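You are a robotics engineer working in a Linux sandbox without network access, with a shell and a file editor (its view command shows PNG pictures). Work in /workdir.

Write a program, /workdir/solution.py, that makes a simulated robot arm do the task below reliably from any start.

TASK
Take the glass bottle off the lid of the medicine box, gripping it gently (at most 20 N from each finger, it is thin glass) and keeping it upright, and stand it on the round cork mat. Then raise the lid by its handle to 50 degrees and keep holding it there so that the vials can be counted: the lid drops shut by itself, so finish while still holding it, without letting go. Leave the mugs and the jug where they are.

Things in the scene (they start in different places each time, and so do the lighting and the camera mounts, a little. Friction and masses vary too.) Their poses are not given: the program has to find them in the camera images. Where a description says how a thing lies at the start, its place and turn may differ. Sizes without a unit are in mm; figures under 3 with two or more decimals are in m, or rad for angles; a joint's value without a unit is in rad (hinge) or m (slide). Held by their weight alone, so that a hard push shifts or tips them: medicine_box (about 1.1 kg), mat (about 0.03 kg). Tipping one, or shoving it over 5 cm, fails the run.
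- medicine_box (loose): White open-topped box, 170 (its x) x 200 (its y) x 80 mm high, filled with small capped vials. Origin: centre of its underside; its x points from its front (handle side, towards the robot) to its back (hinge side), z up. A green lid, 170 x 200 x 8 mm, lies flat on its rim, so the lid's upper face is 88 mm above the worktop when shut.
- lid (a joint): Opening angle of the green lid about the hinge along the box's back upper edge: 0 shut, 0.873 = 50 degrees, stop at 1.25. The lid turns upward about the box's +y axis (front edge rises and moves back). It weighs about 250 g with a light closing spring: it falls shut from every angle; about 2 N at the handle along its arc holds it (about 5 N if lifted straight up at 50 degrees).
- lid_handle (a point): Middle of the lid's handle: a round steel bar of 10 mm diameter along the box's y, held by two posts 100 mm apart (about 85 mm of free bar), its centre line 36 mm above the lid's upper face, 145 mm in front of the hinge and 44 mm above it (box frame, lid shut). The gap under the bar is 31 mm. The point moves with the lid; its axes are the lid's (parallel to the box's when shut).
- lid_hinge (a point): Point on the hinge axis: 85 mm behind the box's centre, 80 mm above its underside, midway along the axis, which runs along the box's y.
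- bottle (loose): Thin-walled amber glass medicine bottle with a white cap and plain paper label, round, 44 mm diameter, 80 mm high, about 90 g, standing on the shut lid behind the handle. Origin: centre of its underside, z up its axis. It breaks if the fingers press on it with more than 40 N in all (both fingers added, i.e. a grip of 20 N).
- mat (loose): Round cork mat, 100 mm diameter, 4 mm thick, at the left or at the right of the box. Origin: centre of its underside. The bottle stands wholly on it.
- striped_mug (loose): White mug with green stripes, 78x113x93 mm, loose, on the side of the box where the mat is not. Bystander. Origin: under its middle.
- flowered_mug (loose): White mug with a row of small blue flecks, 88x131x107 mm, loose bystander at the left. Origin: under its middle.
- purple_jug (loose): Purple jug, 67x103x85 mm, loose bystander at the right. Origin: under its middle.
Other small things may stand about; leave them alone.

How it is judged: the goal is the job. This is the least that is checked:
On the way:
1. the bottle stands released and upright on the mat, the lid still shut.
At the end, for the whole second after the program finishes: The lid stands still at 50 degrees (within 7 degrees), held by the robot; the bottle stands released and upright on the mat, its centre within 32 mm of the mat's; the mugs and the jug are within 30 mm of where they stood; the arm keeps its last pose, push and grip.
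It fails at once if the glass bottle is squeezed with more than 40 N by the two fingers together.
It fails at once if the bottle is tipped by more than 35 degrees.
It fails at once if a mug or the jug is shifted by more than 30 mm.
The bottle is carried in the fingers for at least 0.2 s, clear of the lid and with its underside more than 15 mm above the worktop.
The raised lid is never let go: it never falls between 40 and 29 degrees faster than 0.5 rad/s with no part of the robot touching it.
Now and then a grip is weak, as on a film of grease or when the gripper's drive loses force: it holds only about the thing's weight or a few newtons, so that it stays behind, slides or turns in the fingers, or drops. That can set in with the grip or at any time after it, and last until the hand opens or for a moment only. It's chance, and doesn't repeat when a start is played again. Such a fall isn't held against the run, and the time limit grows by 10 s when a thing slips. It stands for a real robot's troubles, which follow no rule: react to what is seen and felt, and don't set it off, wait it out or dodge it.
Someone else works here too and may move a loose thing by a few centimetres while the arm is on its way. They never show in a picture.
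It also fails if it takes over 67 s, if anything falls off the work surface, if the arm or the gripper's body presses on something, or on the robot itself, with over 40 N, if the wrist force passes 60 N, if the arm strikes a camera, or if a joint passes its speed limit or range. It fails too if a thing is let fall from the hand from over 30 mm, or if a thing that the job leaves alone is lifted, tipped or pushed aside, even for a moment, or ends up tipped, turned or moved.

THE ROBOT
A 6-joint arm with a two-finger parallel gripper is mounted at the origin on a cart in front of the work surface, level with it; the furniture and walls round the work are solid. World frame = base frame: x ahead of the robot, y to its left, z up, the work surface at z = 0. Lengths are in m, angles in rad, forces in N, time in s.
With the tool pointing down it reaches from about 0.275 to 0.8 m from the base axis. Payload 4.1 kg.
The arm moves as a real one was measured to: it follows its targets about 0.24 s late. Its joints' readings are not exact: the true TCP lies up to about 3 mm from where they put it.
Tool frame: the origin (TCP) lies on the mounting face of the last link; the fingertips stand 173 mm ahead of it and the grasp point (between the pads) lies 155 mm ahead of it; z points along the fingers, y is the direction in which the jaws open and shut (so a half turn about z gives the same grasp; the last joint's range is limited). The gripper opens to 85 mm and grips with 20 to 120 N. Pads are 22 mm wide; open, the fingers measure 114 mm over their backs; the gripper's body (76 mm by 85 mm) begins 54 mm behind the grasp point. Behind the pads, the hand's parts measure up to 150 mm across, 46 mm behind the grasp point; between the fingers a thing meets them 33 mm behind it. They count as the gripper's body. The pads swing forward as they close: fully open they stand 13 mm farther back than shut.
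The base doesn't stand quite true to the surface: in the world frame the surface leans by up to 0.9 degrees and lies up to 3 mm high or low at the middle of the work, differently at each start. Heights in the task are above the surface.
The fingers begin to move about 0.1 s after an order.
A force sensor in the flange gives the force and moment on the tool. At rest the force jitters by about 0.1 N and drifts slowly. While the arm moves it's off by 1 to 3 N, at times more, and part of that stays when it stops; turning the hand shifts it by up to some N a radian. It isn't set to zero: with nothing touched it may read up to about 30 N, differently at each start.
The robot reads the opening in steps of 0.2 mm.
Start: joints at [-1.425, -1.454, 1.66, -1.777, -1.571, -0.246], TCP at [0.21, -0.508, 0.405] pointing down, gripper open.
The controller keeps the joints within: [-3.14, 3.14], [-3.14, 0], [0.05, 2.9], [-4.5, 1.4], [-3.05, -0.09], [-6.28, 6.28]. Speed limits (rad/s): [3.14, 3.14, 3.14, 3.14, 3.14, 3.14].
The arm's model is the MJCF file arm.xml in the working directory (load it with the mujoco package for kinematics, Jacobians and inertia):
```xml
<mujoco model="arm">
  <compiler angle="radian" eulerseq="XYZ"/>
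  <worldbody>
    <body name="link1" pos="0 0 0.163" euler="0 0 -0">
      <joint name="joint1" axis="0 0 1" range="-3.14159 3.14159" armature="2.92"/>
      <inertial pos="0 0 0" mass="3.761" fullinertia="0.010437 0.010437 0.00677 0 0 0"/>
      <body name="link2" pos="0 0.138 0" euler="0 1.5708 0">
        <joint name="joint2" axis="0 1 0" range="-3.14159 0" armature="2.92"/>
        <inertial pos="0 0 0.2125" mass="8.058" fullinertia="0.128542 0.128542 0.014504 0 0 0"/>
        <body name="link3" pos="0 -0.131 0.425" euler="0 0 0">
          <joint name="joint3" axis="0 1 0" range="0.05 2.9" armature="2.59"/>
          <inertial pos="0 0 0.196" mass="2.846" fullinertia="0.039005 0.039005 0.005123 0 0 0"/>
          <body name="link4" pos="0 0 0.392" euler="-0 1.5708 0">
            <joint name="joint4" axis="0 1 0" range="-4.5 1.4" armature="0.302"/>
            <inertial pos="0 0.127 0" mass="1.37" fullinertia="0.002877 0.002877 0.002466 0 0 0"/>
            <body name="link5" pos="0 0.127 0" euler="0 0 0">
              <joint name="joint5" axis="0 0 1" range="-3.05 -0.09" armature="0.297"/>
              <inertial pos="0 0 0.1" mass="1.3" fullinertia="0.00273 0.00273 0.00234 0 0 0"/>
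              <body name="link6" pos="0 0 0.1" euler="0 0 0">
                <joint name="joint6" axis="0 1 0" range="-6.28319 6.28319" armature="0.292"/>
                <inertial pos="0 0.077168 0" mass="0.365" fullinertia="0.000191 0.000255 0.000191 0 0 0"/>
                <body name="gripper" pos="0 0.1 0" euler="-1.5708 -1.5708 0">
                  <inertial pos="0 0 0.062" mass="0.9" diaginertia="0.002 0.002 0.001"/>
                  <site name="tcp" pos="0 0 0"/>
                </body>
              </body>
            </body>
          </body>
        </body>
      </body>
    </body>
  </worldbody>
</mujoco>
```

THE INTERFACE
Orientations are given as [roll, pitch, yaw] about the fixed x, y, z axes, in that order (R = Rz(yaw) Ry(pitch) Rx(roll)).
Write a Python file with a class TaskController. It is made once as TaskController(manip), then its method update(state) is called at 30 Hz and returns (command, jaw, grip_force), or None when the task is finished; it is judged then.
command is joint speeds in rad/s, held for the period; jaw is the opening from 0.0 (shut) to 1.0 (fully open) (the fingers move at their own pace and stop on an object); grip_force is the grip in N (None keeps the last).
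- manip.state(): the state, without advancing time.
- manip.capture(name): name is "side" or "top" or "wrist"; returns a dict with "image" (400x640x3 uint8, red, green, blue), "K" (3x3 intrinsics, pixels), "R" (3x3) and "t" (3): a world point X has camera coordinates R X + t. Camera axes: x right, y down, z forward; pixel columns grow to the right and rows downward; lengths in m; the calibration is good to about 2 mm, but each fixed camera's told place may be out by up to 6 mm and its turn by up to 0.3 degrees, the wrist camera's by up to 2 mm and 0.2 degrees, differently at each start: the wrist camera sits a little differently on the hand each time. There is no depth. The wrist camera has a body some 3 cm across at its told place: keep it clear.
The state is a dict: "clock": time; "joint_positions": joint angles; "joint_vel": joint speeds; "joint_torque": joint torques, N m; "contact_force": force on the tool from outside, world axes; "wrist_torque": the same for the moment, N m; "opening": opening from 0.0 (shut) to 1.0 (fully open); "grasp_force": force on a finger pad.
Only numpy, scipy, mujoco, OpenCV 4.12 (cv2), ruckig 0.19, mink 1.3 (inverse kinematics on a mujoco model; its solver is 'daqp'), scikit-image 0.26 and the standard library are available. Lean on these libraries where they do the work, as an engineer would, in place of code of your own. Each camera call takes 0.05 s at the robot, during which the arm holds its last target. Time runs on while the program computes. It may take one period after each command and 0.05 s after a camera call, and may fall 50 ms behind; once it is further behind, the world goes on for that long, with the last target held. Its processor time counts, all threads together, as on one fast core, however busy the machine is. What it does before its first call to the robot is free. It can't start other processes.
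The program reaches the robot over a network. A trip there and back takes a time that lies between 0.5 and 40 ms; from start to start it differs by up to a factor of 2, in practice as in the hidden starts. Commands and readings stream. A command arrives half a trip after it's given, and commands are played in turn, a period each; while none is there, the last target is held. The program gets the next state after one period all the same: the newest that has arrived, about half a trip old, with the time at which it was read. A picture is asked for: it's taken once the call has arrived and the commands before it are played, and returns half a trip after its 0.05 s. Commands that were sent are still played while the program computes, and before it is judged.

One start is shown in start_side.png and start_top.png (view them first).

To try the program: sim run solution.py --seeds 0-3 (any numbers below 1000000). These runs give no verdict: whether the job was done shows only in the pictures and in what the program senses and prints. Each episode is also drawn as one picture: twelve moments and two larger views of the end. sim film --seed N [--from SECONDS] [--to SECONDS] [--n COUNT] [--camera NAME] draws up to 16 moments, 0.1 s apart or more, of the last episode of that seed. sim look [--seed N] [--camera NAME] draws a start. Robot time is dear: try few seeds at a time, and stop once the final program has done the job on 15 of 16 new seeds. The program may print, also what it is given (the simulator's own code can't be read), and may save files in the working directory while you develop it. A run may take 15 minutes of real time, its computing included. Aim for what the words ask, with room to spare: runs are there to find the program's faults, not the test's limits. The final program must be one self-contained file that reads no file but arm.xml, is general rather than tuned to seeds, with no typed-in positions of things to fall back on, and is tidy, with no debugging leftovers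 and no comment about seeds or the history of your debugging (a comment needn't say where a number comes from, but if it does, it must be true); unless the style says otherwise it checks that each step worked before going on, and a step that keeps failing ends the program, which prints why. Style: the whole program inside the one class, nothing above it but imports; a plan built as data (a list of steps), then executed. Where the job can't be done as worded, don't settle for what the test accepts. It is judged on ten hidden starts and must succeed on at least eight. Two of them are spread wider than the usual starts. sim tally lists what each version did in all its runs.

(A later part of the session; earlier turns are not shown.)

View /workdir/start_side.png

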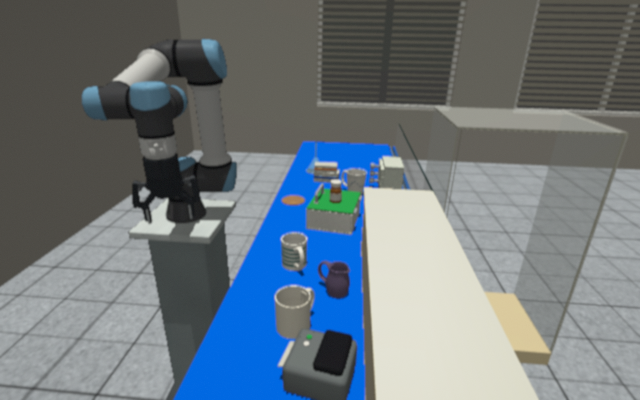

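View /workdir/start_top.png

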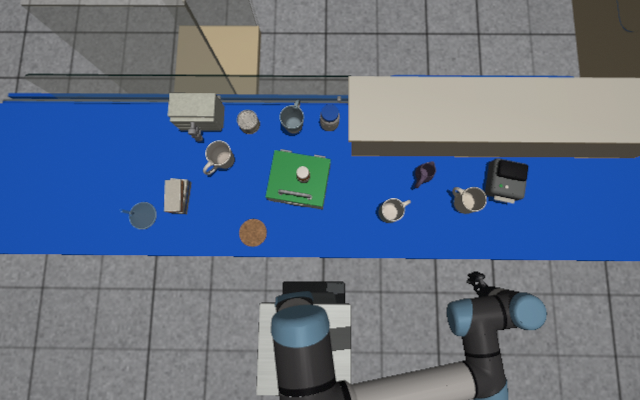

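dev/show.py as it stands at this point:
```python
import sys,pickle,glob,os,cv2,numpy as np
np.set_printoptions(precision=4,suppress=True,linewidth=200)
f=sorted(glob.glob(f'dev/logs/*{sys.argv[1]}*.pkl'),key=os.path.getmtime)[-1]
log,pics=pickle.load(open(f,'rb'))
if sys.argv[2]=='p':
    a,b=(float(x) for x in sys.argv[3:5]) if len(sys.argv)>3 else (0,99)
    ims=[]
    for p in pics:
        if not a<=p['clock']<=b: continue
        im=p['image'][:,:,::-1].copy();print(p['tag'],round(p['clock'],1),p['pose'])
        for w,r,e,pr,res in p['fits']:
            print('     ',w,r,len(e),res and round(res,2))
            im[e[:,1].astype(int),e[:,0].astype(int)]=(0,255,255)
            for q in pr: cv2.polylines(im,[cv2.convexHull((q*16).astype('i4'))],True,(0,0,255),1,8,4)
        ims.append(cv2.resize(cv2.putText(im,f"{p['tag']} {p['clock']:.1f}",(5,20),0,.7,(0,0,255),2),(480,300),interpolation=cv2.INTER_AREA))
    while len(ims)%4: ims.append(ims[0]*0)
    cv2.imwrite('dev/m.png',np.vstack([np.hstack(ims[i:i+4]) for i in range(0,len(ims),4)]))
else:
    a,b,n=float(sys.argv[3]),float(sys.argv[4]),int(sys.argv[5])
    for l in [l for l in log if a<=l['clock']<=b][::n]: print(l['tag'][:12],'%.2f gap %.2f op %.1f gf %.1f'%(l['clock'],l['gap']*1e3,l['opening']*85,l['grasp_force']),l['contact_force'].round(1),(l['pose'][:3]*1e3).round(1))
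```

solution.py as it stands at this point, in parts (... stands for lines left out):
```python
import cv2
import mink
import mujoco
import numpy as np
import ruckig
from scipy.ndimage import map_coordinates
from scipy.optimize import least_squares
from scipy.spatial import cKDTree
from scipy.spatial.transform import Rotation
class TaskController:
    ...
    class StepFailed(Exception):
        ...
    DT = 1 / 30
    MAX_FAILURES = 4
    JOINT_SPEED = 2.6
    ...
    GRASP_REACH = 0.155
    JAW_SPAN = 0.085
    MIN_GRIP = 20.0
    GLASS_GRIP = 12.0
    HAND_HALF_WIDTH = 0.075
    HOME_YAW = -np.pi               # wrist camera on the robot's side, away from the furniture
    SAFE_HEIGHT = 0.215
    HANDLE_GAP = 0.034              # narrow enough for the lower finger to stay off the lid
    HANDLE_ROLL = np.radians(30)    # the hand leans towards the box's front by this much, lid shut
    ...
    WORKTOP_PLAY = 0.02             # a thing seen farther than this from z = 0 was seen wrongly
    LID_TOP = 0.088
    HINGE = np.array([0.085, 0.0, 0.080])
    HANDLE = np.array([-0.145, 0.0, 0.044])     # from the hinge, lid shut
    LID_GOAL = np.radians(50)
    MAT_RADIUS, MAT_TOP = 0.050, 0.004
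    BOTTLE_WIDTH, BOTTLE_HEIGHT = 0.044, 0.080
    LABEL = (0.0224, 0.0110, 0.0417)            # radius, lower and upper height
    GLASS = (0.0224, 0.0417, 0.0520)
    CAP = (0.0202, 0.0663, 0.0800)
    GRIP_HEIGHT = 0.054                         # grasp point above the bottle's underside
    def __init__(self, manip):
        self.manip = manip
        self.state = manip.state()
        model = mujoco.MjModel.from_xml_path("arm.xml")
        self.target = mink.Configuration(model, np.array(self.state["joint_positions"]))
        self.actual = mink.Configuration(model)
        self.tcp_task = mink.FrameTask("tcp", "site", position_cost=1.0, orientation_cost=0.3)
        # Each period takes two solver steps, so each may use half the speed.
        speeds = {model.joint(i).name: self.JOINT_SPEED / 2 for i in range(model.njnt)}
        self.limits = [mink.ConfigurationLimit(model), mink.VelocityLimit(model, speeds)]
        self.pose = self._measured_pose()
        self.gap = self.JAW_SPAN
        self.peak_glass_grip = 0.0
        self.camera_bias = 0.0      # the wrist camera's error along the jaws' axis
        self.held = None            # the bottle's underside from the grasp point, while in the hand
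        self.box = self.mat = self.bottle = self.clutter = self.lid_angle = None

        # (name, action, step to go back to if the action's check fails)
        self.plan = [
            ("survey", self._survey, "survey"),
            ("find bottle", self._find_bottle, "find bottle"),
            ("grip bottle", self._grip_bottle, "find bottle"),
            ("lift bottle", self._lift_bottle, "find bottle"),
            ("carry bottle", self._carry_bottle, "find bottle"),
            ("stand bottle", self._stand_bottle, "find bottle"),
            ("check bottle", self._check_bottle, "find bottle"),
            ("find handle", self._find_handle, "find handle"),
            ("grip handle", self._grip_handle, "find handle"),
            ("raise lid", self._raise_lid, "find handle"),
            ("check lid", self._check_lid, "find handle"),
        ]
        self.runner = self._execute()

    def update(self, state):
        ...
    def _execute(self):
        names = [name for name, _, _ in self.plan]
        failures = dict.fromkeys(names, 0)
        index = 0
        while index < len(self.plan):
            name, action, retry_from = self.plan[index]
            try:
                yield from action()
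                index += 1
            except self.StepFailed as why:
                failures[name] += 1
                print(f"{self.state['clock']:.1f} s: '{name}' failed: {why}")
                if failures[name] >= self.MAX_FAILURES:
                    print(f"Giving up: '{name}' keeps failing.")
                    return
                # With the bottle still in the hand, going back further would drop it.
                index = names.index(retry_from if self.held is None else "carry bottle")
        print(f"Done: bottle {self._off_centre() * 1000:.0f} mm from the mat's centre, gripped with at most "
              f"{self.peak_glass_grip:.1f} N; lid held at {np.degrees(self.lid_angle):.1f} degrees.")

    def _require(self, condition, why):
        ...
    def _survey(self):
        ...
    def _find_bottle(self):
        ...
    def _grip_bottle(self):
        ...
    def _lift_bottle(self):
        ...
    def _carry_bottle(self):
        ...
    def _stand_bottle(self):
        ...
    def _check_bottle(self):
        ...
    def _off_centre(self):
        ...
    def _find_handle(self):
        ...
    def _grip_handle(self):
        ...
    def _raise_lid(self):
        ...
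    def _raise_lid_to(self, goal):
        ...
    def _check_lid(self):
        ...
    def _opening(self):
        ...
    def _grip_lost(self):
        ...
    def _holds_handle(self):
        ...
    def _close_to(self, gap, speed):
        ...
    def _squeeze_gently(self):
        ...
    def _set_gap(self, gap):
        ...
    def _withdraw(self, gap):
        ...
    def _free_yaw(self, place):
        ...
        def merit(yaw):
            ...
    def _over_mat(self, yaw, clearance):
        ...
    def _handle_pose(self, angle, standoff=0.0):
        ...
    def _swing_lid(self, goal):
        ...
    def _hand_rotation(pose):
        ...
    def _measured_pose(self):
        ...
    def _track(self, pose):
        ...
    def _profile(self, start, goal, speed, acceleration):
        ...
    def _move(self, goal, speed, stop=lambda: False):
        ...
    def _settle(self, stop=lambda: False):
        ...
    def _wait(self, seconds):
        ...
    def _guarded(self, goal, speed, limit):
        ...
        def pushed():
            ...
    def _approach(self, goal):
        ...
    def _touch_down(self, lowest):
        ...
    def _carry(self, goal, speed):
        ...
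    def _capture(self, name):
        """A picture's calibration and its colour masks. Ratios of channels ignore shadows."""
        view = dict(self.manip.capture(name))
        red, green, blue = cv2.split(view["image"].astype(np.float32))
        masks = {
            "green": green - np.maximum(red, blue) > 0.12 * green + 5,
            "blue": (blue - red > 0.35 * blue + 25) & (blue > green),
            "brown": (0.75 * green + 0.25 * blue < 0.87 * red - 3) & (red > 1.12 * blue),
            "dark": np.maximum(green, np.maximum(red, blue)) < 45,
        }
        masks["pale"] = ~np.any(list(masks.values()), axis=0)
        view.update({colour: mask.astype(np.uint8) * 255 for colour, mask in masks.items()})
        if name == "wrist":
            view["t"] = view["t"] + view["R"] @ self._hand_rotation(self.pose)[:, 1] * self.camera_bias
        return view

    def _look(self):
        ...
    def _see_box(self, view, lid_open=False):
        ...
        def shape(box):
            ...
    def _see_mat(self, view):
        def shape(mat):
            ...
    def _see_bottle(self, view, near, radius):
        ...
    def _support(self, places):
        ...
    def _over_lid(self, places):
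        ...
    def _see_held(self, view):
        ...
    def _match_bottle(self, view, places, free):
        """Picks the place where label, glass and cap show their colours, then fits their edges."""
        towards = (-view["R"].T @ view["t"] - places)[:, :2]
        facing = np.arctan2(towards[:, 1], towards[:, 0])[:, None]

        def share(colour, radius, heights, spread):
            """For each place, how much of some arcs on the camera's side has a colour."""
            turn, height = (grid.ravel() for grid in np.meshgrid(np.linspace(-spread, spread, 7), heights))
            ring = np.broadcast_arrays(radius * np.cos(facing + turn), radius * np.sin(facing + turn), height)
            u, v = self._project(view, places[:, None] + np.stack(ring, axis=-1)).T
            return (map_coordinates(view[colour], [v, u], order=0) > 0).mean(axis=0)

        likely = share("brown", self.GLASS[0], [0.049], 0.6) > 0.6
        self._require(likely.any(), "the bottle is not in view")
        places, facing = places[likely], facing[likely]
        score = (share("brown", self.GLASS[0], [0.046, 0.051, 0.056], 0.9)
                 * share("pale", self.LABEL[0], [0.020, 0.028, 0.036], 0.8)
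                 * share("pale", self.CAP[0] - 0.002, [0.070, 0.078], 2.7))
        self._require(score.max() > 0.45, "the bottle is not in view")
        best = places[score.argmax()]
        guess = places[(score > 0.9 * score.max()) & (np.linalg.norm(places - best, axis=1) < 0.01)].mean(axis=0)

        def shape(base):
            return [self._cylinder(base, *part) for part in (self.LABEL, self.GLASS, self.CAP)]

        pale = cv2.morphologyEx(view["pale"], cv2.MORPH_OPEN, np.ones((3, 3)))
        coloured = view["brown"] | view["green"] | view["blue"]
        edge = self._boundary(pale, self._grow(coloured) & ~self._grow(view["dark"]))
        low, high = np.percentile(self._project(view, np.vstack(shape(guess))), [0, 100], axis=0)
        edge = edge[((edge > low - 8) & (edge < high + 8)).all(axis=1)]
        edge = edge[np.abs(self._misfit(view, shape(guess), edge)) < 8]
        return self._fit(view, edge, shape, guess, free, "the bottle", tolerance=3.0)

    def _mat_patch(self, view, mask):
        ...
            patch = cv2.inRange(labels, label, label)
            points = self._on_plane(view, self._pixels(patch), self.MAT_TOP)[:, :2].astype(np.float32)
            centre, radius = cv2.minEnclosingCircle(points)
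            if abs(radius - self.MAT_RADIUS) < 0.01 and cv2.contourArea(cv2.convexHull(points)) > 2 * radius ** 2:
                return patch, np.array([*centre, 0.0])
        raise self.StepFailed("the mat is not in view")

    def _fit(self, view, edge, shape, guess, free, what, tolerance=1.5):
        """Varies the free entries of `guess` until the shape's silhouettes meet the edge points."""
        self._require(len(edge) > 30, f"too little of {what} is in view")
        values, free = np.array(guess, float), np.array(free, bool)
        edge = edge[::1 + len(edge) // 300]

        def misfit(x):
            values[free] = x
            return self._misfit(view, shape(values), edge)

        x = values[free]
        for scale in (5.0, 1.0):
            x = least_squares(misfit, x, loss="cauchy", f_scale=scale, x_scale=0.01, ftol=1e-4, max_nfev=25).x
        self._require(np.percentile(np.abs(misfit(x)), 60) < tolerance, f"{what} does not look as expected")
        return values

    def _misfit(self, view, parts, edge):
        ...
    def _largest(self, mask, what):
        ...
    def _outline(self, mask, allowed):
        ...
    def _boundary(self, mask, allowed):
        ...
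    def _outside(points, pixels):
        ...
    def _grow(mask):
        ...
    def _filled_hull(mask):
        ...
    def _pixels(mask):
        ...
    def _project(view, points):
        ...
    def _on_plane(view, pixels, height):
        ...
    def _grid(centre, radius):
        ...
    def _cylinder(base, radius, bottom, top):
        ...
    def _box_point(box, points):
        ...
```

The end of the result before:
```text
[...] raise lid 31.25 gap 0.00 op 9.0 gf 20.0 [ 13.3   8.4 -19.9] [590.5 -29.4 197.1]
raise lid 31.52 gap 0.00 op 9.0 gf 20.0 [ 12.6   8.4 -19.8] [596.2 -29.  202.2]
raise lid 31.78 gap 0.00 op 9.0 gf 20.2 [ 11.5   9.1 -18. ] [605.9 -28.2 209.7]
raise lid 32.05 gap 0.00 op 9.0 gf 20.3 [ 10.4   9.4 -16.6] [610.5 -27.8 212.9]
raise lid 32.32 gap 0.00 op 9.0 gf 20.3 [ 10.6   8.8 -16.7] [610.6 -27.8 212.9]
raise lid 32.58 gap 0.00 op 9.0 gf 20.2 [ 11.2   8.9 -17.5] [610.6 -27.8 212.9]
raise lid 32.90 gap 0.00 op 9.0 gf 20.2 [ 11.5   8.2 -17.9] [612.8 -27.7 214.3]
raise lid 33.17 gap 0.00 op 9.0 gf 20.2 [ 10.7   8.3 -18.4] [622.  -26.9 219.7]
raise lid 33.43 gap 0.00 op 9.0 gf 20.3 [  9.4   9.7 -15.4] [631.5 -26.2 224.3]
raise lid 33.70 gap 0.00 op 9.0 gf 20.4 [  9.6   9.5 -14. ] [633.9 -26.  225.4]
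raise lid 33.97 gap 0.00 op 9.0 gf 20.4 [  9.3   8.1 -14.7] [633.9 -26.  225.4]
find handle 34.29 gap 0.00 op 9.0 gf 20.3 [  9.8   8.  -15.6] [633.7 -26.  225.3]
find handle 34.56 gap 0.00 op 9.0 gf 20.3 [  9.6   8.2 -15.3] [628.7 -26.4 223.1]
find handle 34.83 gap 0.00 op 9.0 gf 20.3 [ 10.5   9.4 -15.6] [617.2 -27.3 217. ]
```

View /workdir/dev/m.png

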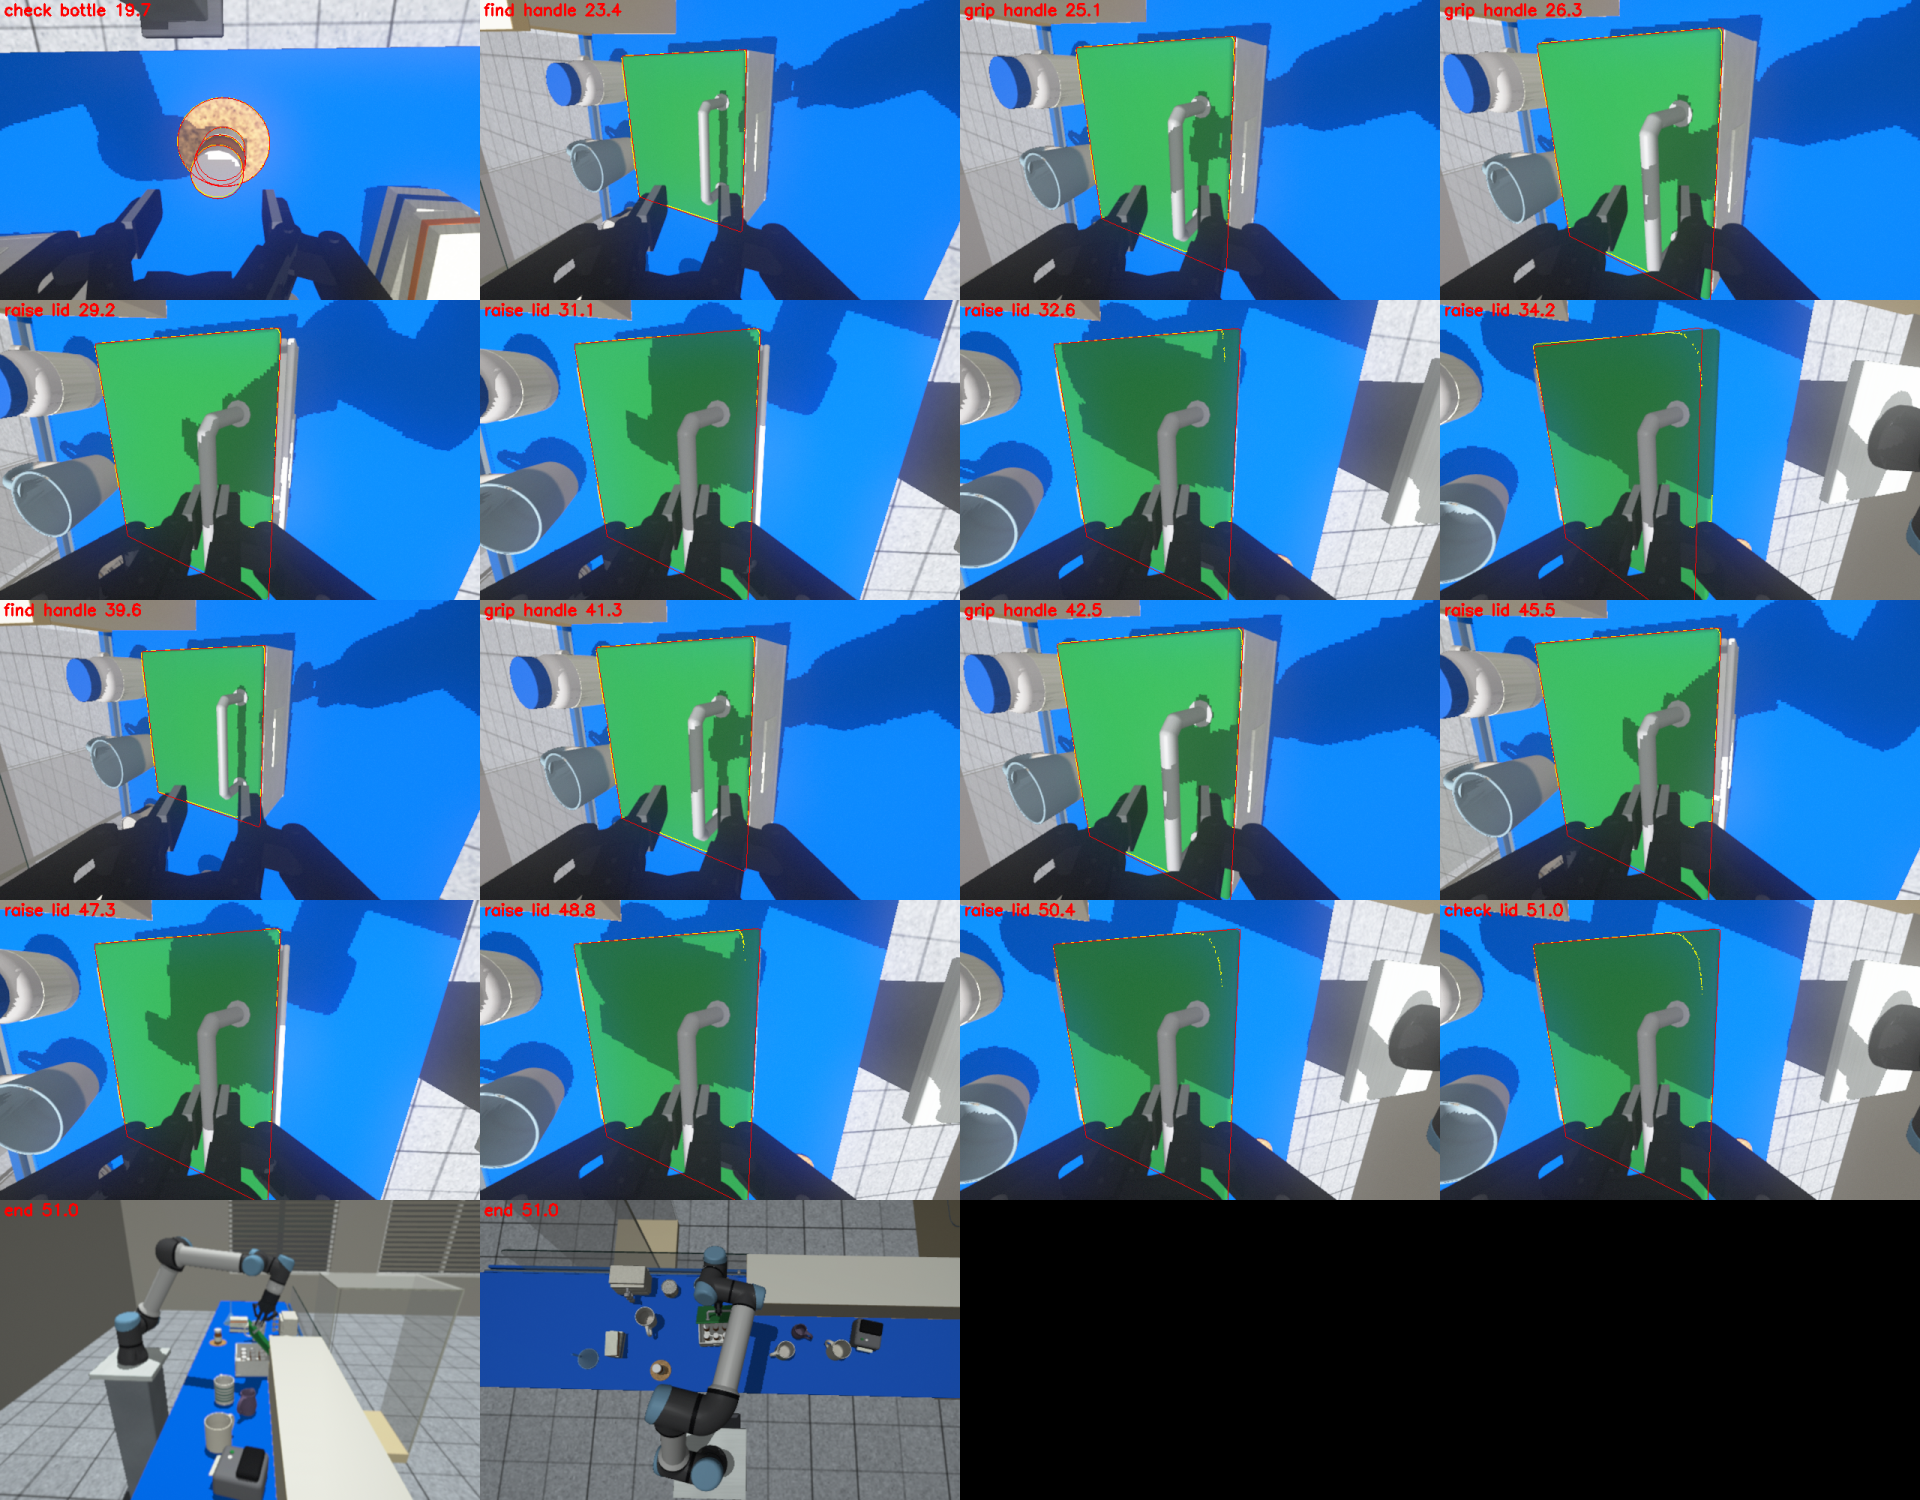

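```bash
cd /workdir; python - <<'E'
s=open('solution.py').read()
a='''"green": green - np.maximum(red, blue) > 0.12 * green + 5,
            "blue": (blue - red > 0.35 * blue + 25) & (blue > green),'''
assert a in s
s=s.replace(a,'''"green": (green - red > 0.25 * green + 10) & (blue < 1.2 * green),
            "blue": (blue - red > 0.35 * blue + 25) & (blue >= 1.2 * green),''')
s=s.replace('''Ratios of channels ignore shadows."""''','''The limits allow for shade and for bluish glare."""''')
open('solution.py','w').write(s)
E
cat > dev/marg.py <<'E'
import pickle,glob,cv2,numpy as np,sys,os
np.set_printoptions(precision=3,suppress=True,linewidth=200)
src=open('solution.py').read().replace("        best = places[score","        SC.append(score.max())\n        best = places[score")
SC=[];exec(src);T=TaskController
class M:
    def capture(s,n): return {k:s.p[k] for k in('image','K','R','t')}
RES=[];_f=T._fit
def fit(s,view,edge,shape,*a,**k):
    r=_f(s,view,edge,shape,*a,**k);RES.append((np.percentile(abs(s._misfit(view,shape(r),edge)),60),a[2],s.id));return r
T._fit=fit;S=[];D=[];ims=[]
for f in sorted(glob.glob('dev/logs/*'),key=os.path.getmtime)[7:]:
    log,pics=pickle.load(open(f,'rb'));s=T.__new__(T);s.manip=M();s.camera_bias=0;s.manip.p=pics[0];list(s._survey())
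    for i,p in enumerate(pics[1:],1):
        if p['name']!='wrist':continue
        s.id=(f[9:-4],i,p['tag']);s.manip.p=p;s.pose=p['pose'].copy();v=s._capture('wrist')
        for w,x,*_ in p['fits']:
            if x is None: continue
            try:
                if w=='the lid':
                    s.box=x.copy();r=s._see_box(v,'lid' in p['tag']);D.append(r-x)
                    if abs(r[4]-x[4])>.02: print('angle changed',s.id,x[4],r[4])
                if w=='the mat': s.mat=x;s._see_mat(v)
                if w=='the bottle': s._match_bottle(v,s._grid(x+[.0007,.0007,0],.02),[1,1,0]);S.append((round(SC[-1],2),s.id))
            except T.StepFailed as e: print(s.id,e)
        if f[9:13]=='9445' and p['tag'] in('check bottle','check lid','carry bottle','stand bottle'): ims.append(np.vstack([p['image'][:,:,::-1],np.dstack([v['pale']|v['blue'],v['pale']|v['green'],v['pale']|v['brown']])])[:,80:560])
print(len(S),sorted(S)[:6]);print(np.median(D,0),np.percentile(np.abs(D),98,axis=0))
for w in('the lid','the bottle','the mat'): print(sorted([(round(float(r[0]),2),r[2]) for r in RES if r[1]==w])[-3:])
cv2.imwrite('dev/m.png',np.hstack(ims))
E
OMP_NUM_THREADS=1 python dev/marg.py
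```

View /workdir/dev/m.png

```text
angle changed ('9564_22642', 13, 'raise lid') 0.39781612389877963 -0.1379524597949317
angle changed ('9445_23054', 15, 'raise lid') 0.9902548111916875 0.8566664220700584
181 [(np.float64(0.79), ('9570_22631', 9, 'stand bottle')), (np.float64(0.82), ('9609_22093', 8, 'carry bottle')), (np.float64(0.84), ('9570_22049', 4, 'grip bottle')), (np.float64(0.84), ('9570_22631', 5, 'lift bottle')), (np.float64(0.84), ('9662_22306', 6, 'find bottle')), (np.float64(0.86), ('9546_22051', 8, 'check bottle'))]
[-0. -0.  0. -0.  0.] [0.001 0.001 0.002 0.003 0.008]
[(0.88, ('9564_22392', 3, 'grip bottle')), (0.89, ('9564_22642', 3, 'grip bottle')), (1.07, ('9525_22470', 11, 'grip handle'))]
[(1.78, ('9564_22392', 3, 'grip bottle')), (1.83, ('9564_22294', 9, 'grip bottle')), (1.94, ('9564_22642', 3, 'grip bottle'))]
[(1.79, ('9609_22093', 9, 'stand bottle')), (1.94, ('9546_22051', 7, 'stand bottle')), (2.24, ('9577_22051', 7, 'stand bottle'))]
```

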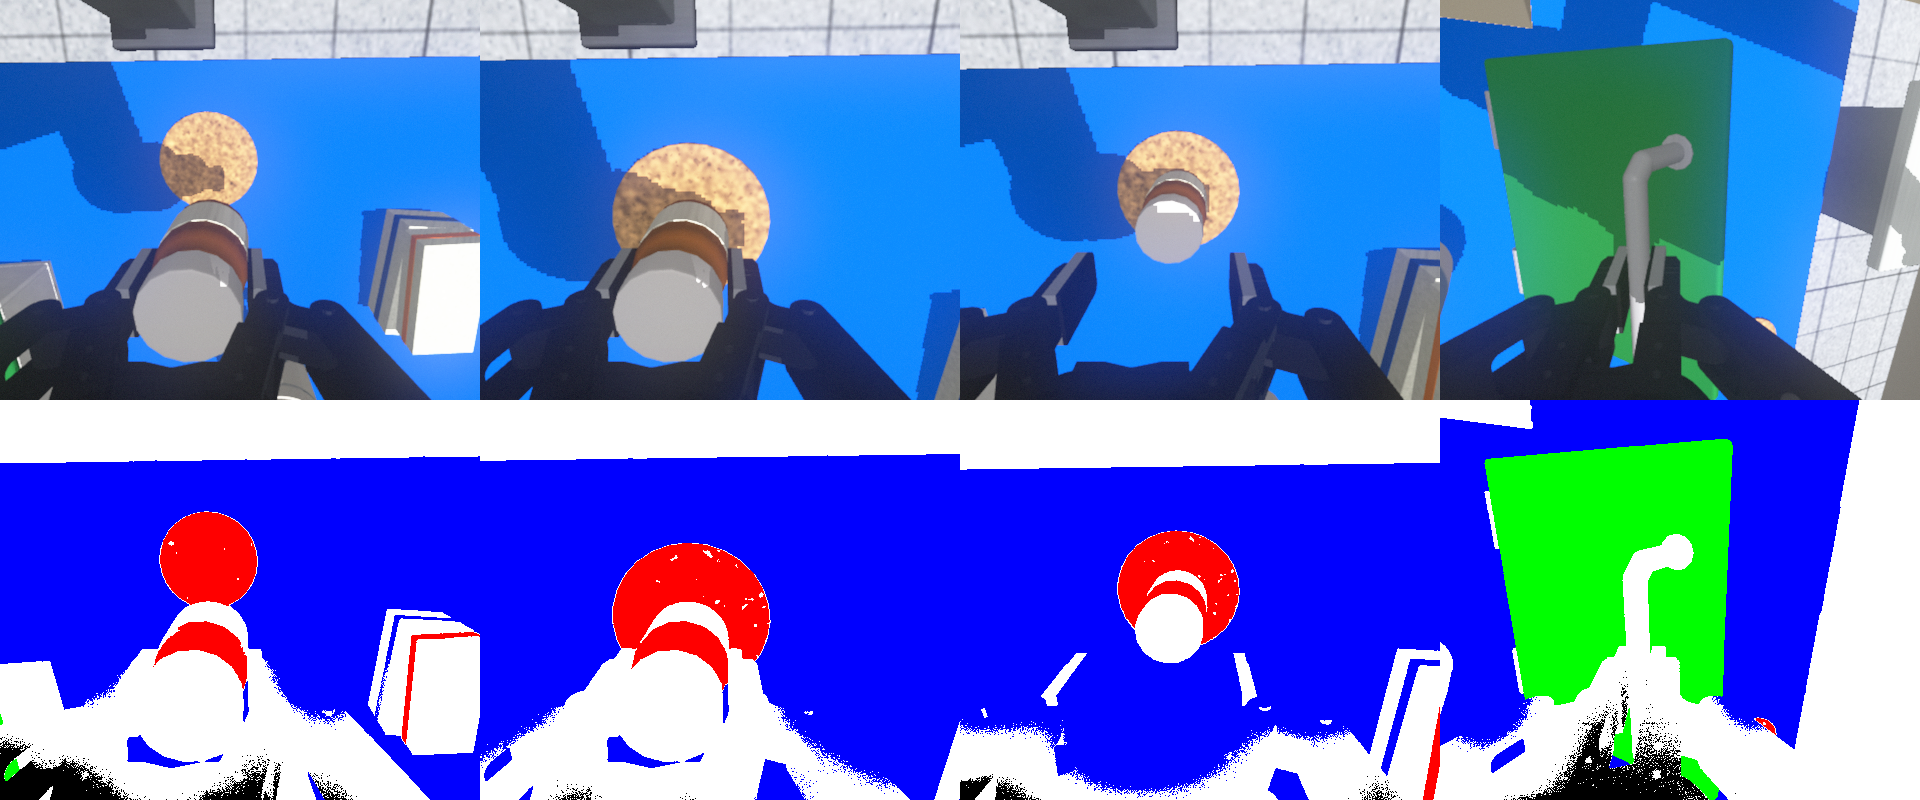

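```bash
cd /workdir; python - <<'E'
s=open('solution.py').read()
a='''        masks["pale"] ='''
s=s.replace(a,'''        masks["brown"] |= (red > 245) & (blue < 0.78 * red)     # overexposed cork
'''+a)
s=s.replace("what, tolerance=1.5","what, tolerance=2.0")
open('solution.py','w').write(s)
E
OMP_NUM_THREADS=1 python dev/marg.py; sim run solution.py --seeds 200-207 | grep -v drawn
```

```text
angle changed ('9564_22642', 13, 'raise lid') 0.39781612389877963 -0.1379524597949317
angle changed ('9445_23054', 15, 'raise lid') 0.9902548111916875 0.8566664220700584
181 [(np.float64(0.79), ('9570_22631', 9, 'stand bottle')), (np.float64(0.82), ('9609_22093', 8, 'carry bottle')), (np.float64(0.84), ('9570_22049', 4, 'grip bottle')), (np.float64(0.84), ('9570_22631', 5, 'lift bottle')), (np.float64(0.84), ('9662_22306', 6, 'find bottle')), (np.float64(0.86), ('9546_22051', 8, 'check bottle'))]
[-0. -0.  0. -0.  0.] [0.001 0.001 0.002 0.003 0.008]
[(0.88, ('9564_22392', 3, 'grip bottle')), (0.89, ('9564_22642', 3, 'grip bottle')), (1.07, ('9525_22470', 11, 'grip handle'))]
[(1.78, ('9564_22392', 3, 'grip bottle')), (1.83, ('9564_22294', 9, 'grip bottle')), (1.94, ('9564_22642', 3, 'grip bottle'))]
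[(1.79, ('9609_22093', 9, 'stand bottle')), (1.94, ('9546_22051', 7, 'stand bottle')), (2.24, ('9577_22051', 7, 'stand bottle'))]
seed 200: ran (35.48 s)
  peaks (forces smoothed over 0.04 s; joint_speed as a share of its limit): {'wrist_N': 8.28, 'joint_speed': 0.63}
  printed:
    Done: bottle 2 mm from the mat's centre, gripped with at most 11.0 N; lid held at 49.0 degrees.
seed 201: ran (35.31 s)
  peaks (forces smoothed over 0.04 s; joint_speed as a share of its limit): {'wrist_N': 10.3, 'joint_speed': 0.62}
  printed:
    Done: bottle 2 mm from the mat's centre, gripped with at most 11.1 N; lid held at 49.7 degrees.
seed 202: ran (35.9 s)
  peaks (forces smoothed over 0.04 s; joint_speed as a share of its limit): {'wrist_N': 7.22, 'joint_speed': 0.63}
  printed:
    Done: bottle 1 mm from the mat's centre, gripped with at most 10.9 N; lid held at 49.9 degrees.
seed 203: ran (39.34 s)
  peaks (forces smoothed over 0.04 s; joint_speed as a share of its limit): {'wrist_N': 8.67, 'joint_speed': 0.66}; upsets: ['mat was moved 23 mm at 13.8 s']
  printed:
    15.2 s: 'stand bottle' failed: the mat has moved
    Done: bottle 1 mm from the mat's centre, gripped with at most 11.1 N; lid held at 49.3 degrees.
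seed 204: ran (36.93 s)
  peaks (forces smoothed over 0.04 s; joint_speed as a share of its limit): {'wrist_N': 8.34, 'joint_speed': 0.65}
  printed:
    Done: bottle 1 mm from the mat's centre, gripped with at most 11.0 N; lid held at 49.9 degrees.
seed 205: ran (35.64 s)
  peaks (forces smoothed over 0.04 s; joint_speed as a share of its limit): {'wrist_N': 8.4, 'joint_speed': 0.67}; upsets: ['mat was moved 21 mm at 12.2 s']
  printed:
    Done: bottle 1 mm from the mat's centre, gripped with at most 11.4 N; lid held at 49.4 degrees.
seed 206: ran (39.44 s)
  peaks (forces smoothed over 0.04 s; joint_speed as a share of its limit): {'wrist_N': 15.19, 'joint_speed': 0.65}; upsets: ['mat was moved 22 mm at 13.9 s']
  printed:
    15.4 s: 'stand bottle' failed: the mat has moved
    Done: bottle 1 mm from the mat's centre, gripped with at most 11.7 N; lid held at 49.1 degrees.
seed 207: ran (35.48 s)
  peaks (forces smoothed over 0.04 s; joint_speed as a share of its limit): {'wrist_N': 12.19, 'joint_speed': 0.65}; upsets: ['mat was moved 16 mm at 11.7 s']
  printed:
    Done: bottle 1 mm from the mat's centre, gripped with at most 11.7 N; lid held at 51.0 degrees.
8 run
```

```bash
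cd /workdir; sim run solution.py --seeds 208-215 | grep -v drawn; python - <<'E'
import cv2,glob,numpy as np,os
r=[]
for s in range(200,216):
    im=cv2.imread(max(glob.glob(f'pics/film_*_{s}.png'),key=os.path.getmtime))
    a=cv2.resize(np.hstack([im[60:190,100:220],im[510:640,1000:1120]]),None,fx=2,fy=2,interpolation=cv2.INTER_CUBIC)
    r.append(cv2.putText(np.vstack([a,im[800:1000,680:1160]]),str(s),(5,20),0,.8,(0,0,255),2))
cv2.imwrite('dev/m.png',np.vstack([np.hstack(r[i:i+4]) for i in range(0,16,4)]))
E
sim tally | tail -25; grep -niE 'seed|debug|open\(' solution.py; awk 'length>120' solution.py | wc -l
```

View /workdir/dev/m.png

```text
seed 208: ran (35.58 s)
  peaks (forces smoothed over 0.04 s; joint_speed as a share of its limit): {'wrist_N': 10.95, 'joint_speed': 0.66}
  printed:
    Done: bottle 1 mm from the mat's centre, gripped with at most 11.2 N; lid held at 50.2 degrees.
seed 209: ran (35.6 s)
  peaks (forces smoothed over 0.04 s; joint_speed as a share of its limit): {'wrist_N': 10.91, 'joint_speed': 0.64}
  printed:
    Done: bottle 1 mm from the mat's centre, gripped with at most 11.3 N; lid held at 50.6 degrees.
seed 210: ran (35.76 s)
  peaks (forces smoothed over 0.04 s; joint_speed as a share of its limit): {'wrist_N': 10.57, 'joint_speed': 0.66}; upsets: ['mat was moved 23 mm at 12.5 s']
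  printed:
    Done: bottle 1 mm from the mat's centre, gripped with at most 11.2 N; lid held at 49.6 degrees.
seed 211: ran (36.05 s)
  peaks (forces smoothed over 0.04 s; joint_speed as a share of its limit): {'wrist_N': 13.63, 'joint_speed': 0.63}; upsets: ['mat was moved 22 mm at 12.5 s']
  printed:
    Done: bottle 1 mm from the mat's centre, gripped with at most 11.4 N; lid held at 49.8 degrees.
seed 212: ran (35.76 s)
  peaks (forces smoothed over 0.04 s; joint_speed as a share of its limit): {'wrist_N': 9.32, 'joint_speed': 0.66}
  printed:
    Done: bottle 2 mm from the mat's centre, gripped with at most 11.1 N; lid held at 48.9 degrees.
seed 213: ran (35.43 s)
  peaks (forces smoothed over 0.04 s; joint_speed as a share of its limit): {'wrist_N': 6.59, 'joint_speed': 0.63}
  printed:
    Done: bottle 1 mm from the mat's centre, gripped with at most 10.9 N; lid held at 49.4 degrees.
seed 214: ran (37.44 s)
  peaks (forces smoothed over 0.04 s; joint_speed as a share of its limit): {'wrist_N': 11.43, 'joint_speed': 0.67}; upsets: ['mat was moved 24 mm at 12.4 s']
  printed:
    Done: bottle 1 mm from the mat's centre, gripped with at most 11.7 N; lid held at 50.0 degrees.
seed 215: ran (36.37 s)
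  peaks (forces smoothed over 0.04 s; joint_speed as a share of its limit): {'wrist_N': 8.88, 'joint_speed': 0.65}; upsets: ['mat was moved 25 mm at 12.3 s']
  printed:
    Done: bottle 1 mm from the mat's centre, gripped with at most 11.5 N; lid held at 50.8 degrees.
8 run
versions 1-1: 1 runs
version 2, dev/probe2.py: 1 runs, on seeds 0; peak wrist force 26 N, highest fall 0 mm, largest shift of a thing to be left alone 0 mm
version 3, dev/logged.py: 1 runs, on seeds 0; peak wrist force 10 N, highest fall 0 mm, largest shift of a thing to be left alone 0 mm
version 4, dev/logged.py: 6 runs, on seeds 1-6; peak wrist force 12 N, highest fall 91 mm, largest shift of a thing to be left alone 0 mm
version 5, dev/logged.py: 6 runs, on seeds 1,4-5,7-9; peak wrist force 12 N, highest fall 0 mm, largest shift of a thing to be left alone 0 mm
version 6, dev/logged.py: 4 runs, on seeds 0-3; peak wrist force 0 N, highest fall 0 mm, largest shift of a thing to be left alone 0 mm
version 7, dev/logged.py: 4 runs, on seeds 0-3; peak wrist force 10 N, highest fall 101 mm, largest shift of a thing to be left alone 0 mm
version 8, dev/logged.py: 1 runs, on seeds 3; peak wrist force 10 N, highest fall 0 mm, largest shift of a thing to be left alone 0 mm
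version 9, dev/logged.py: 6 runs, on seeds 10-15; peak wrist force 13 N, highest fall 0 mm, largest shift of a thing to be left alone 0 mm
version 10, dev/logged.py: 3 runs, on seeds 0,3,5; peak wrist force 22 N, highest fall 53 mm, largest shift of a thing to be left alone 0 mm
version 11, solution.py: 16 runs, on seeds 100-115; peak wrist force 13 N, highest fall 0 mm, largest shift of a thing to be left alone 0 mm
version 12, dev/logged.py: 1 runs, on seeds 108; peak wrist force 12 N, highest fall 0 mm, largest shift of a thing to be left alone 0 mm
version 13, solution.py as it stands: 16 runs, on seeds 200-215; peak wrist force 15 N, highest fall 0 mm, largest shift of a thing to be left alone 0 mm
0
```

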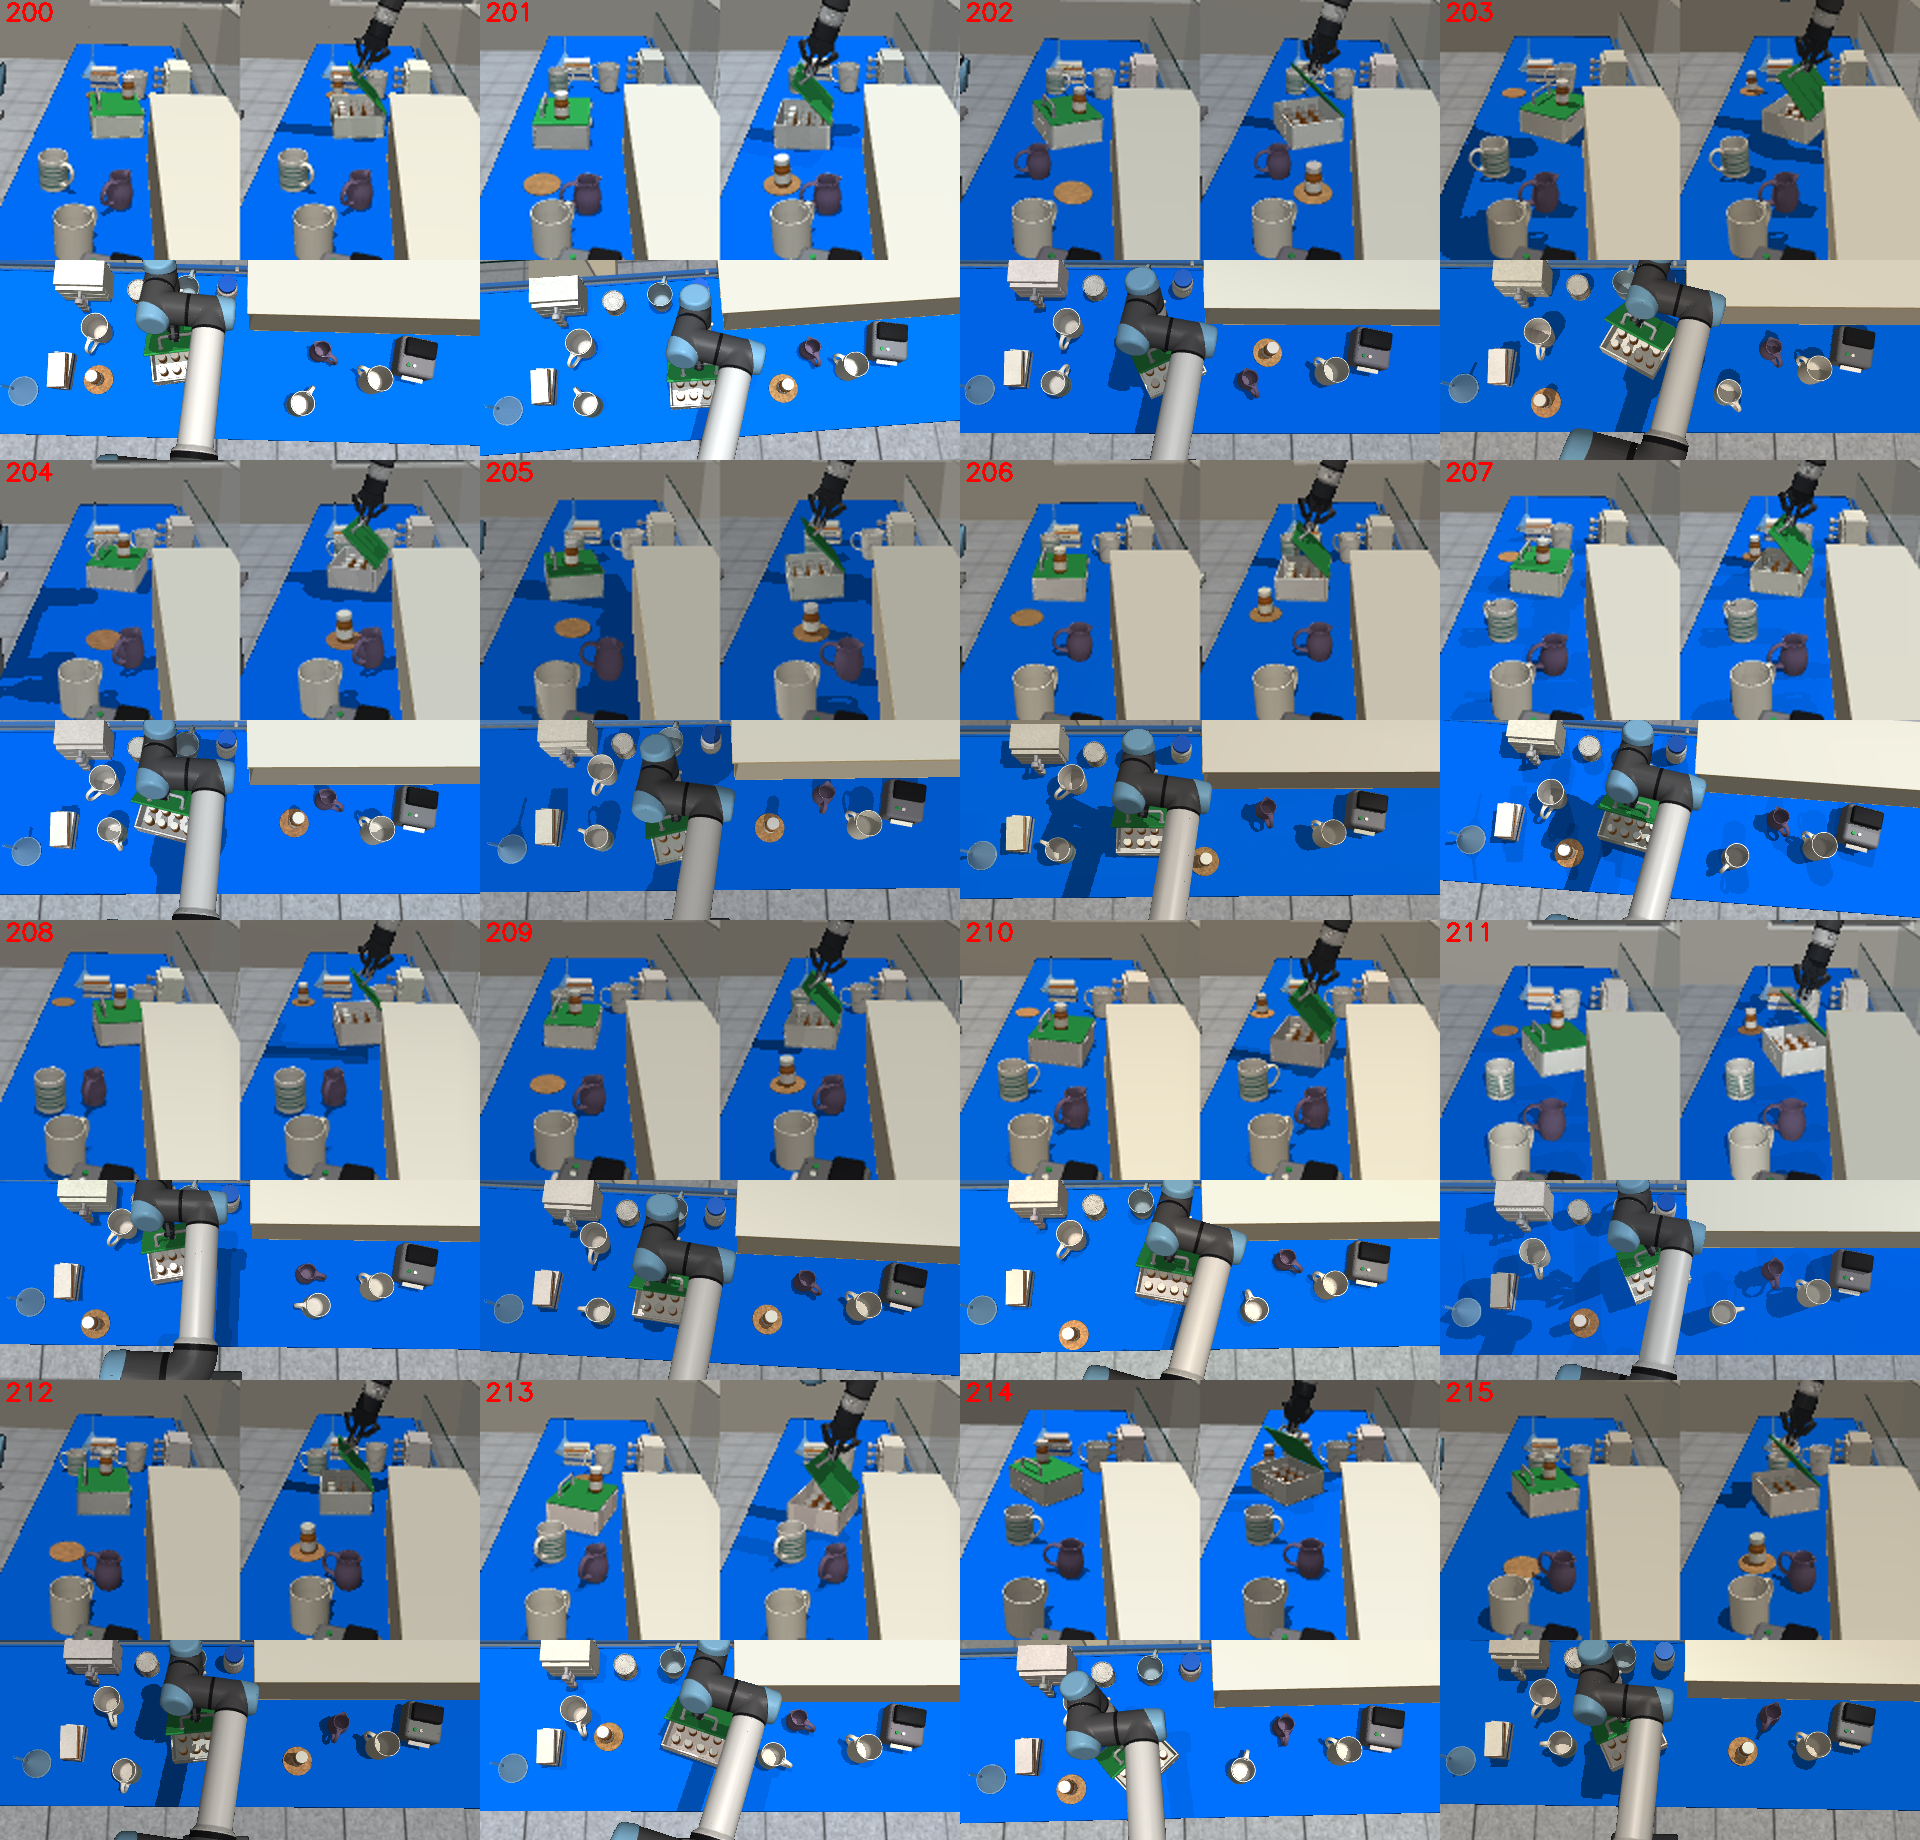

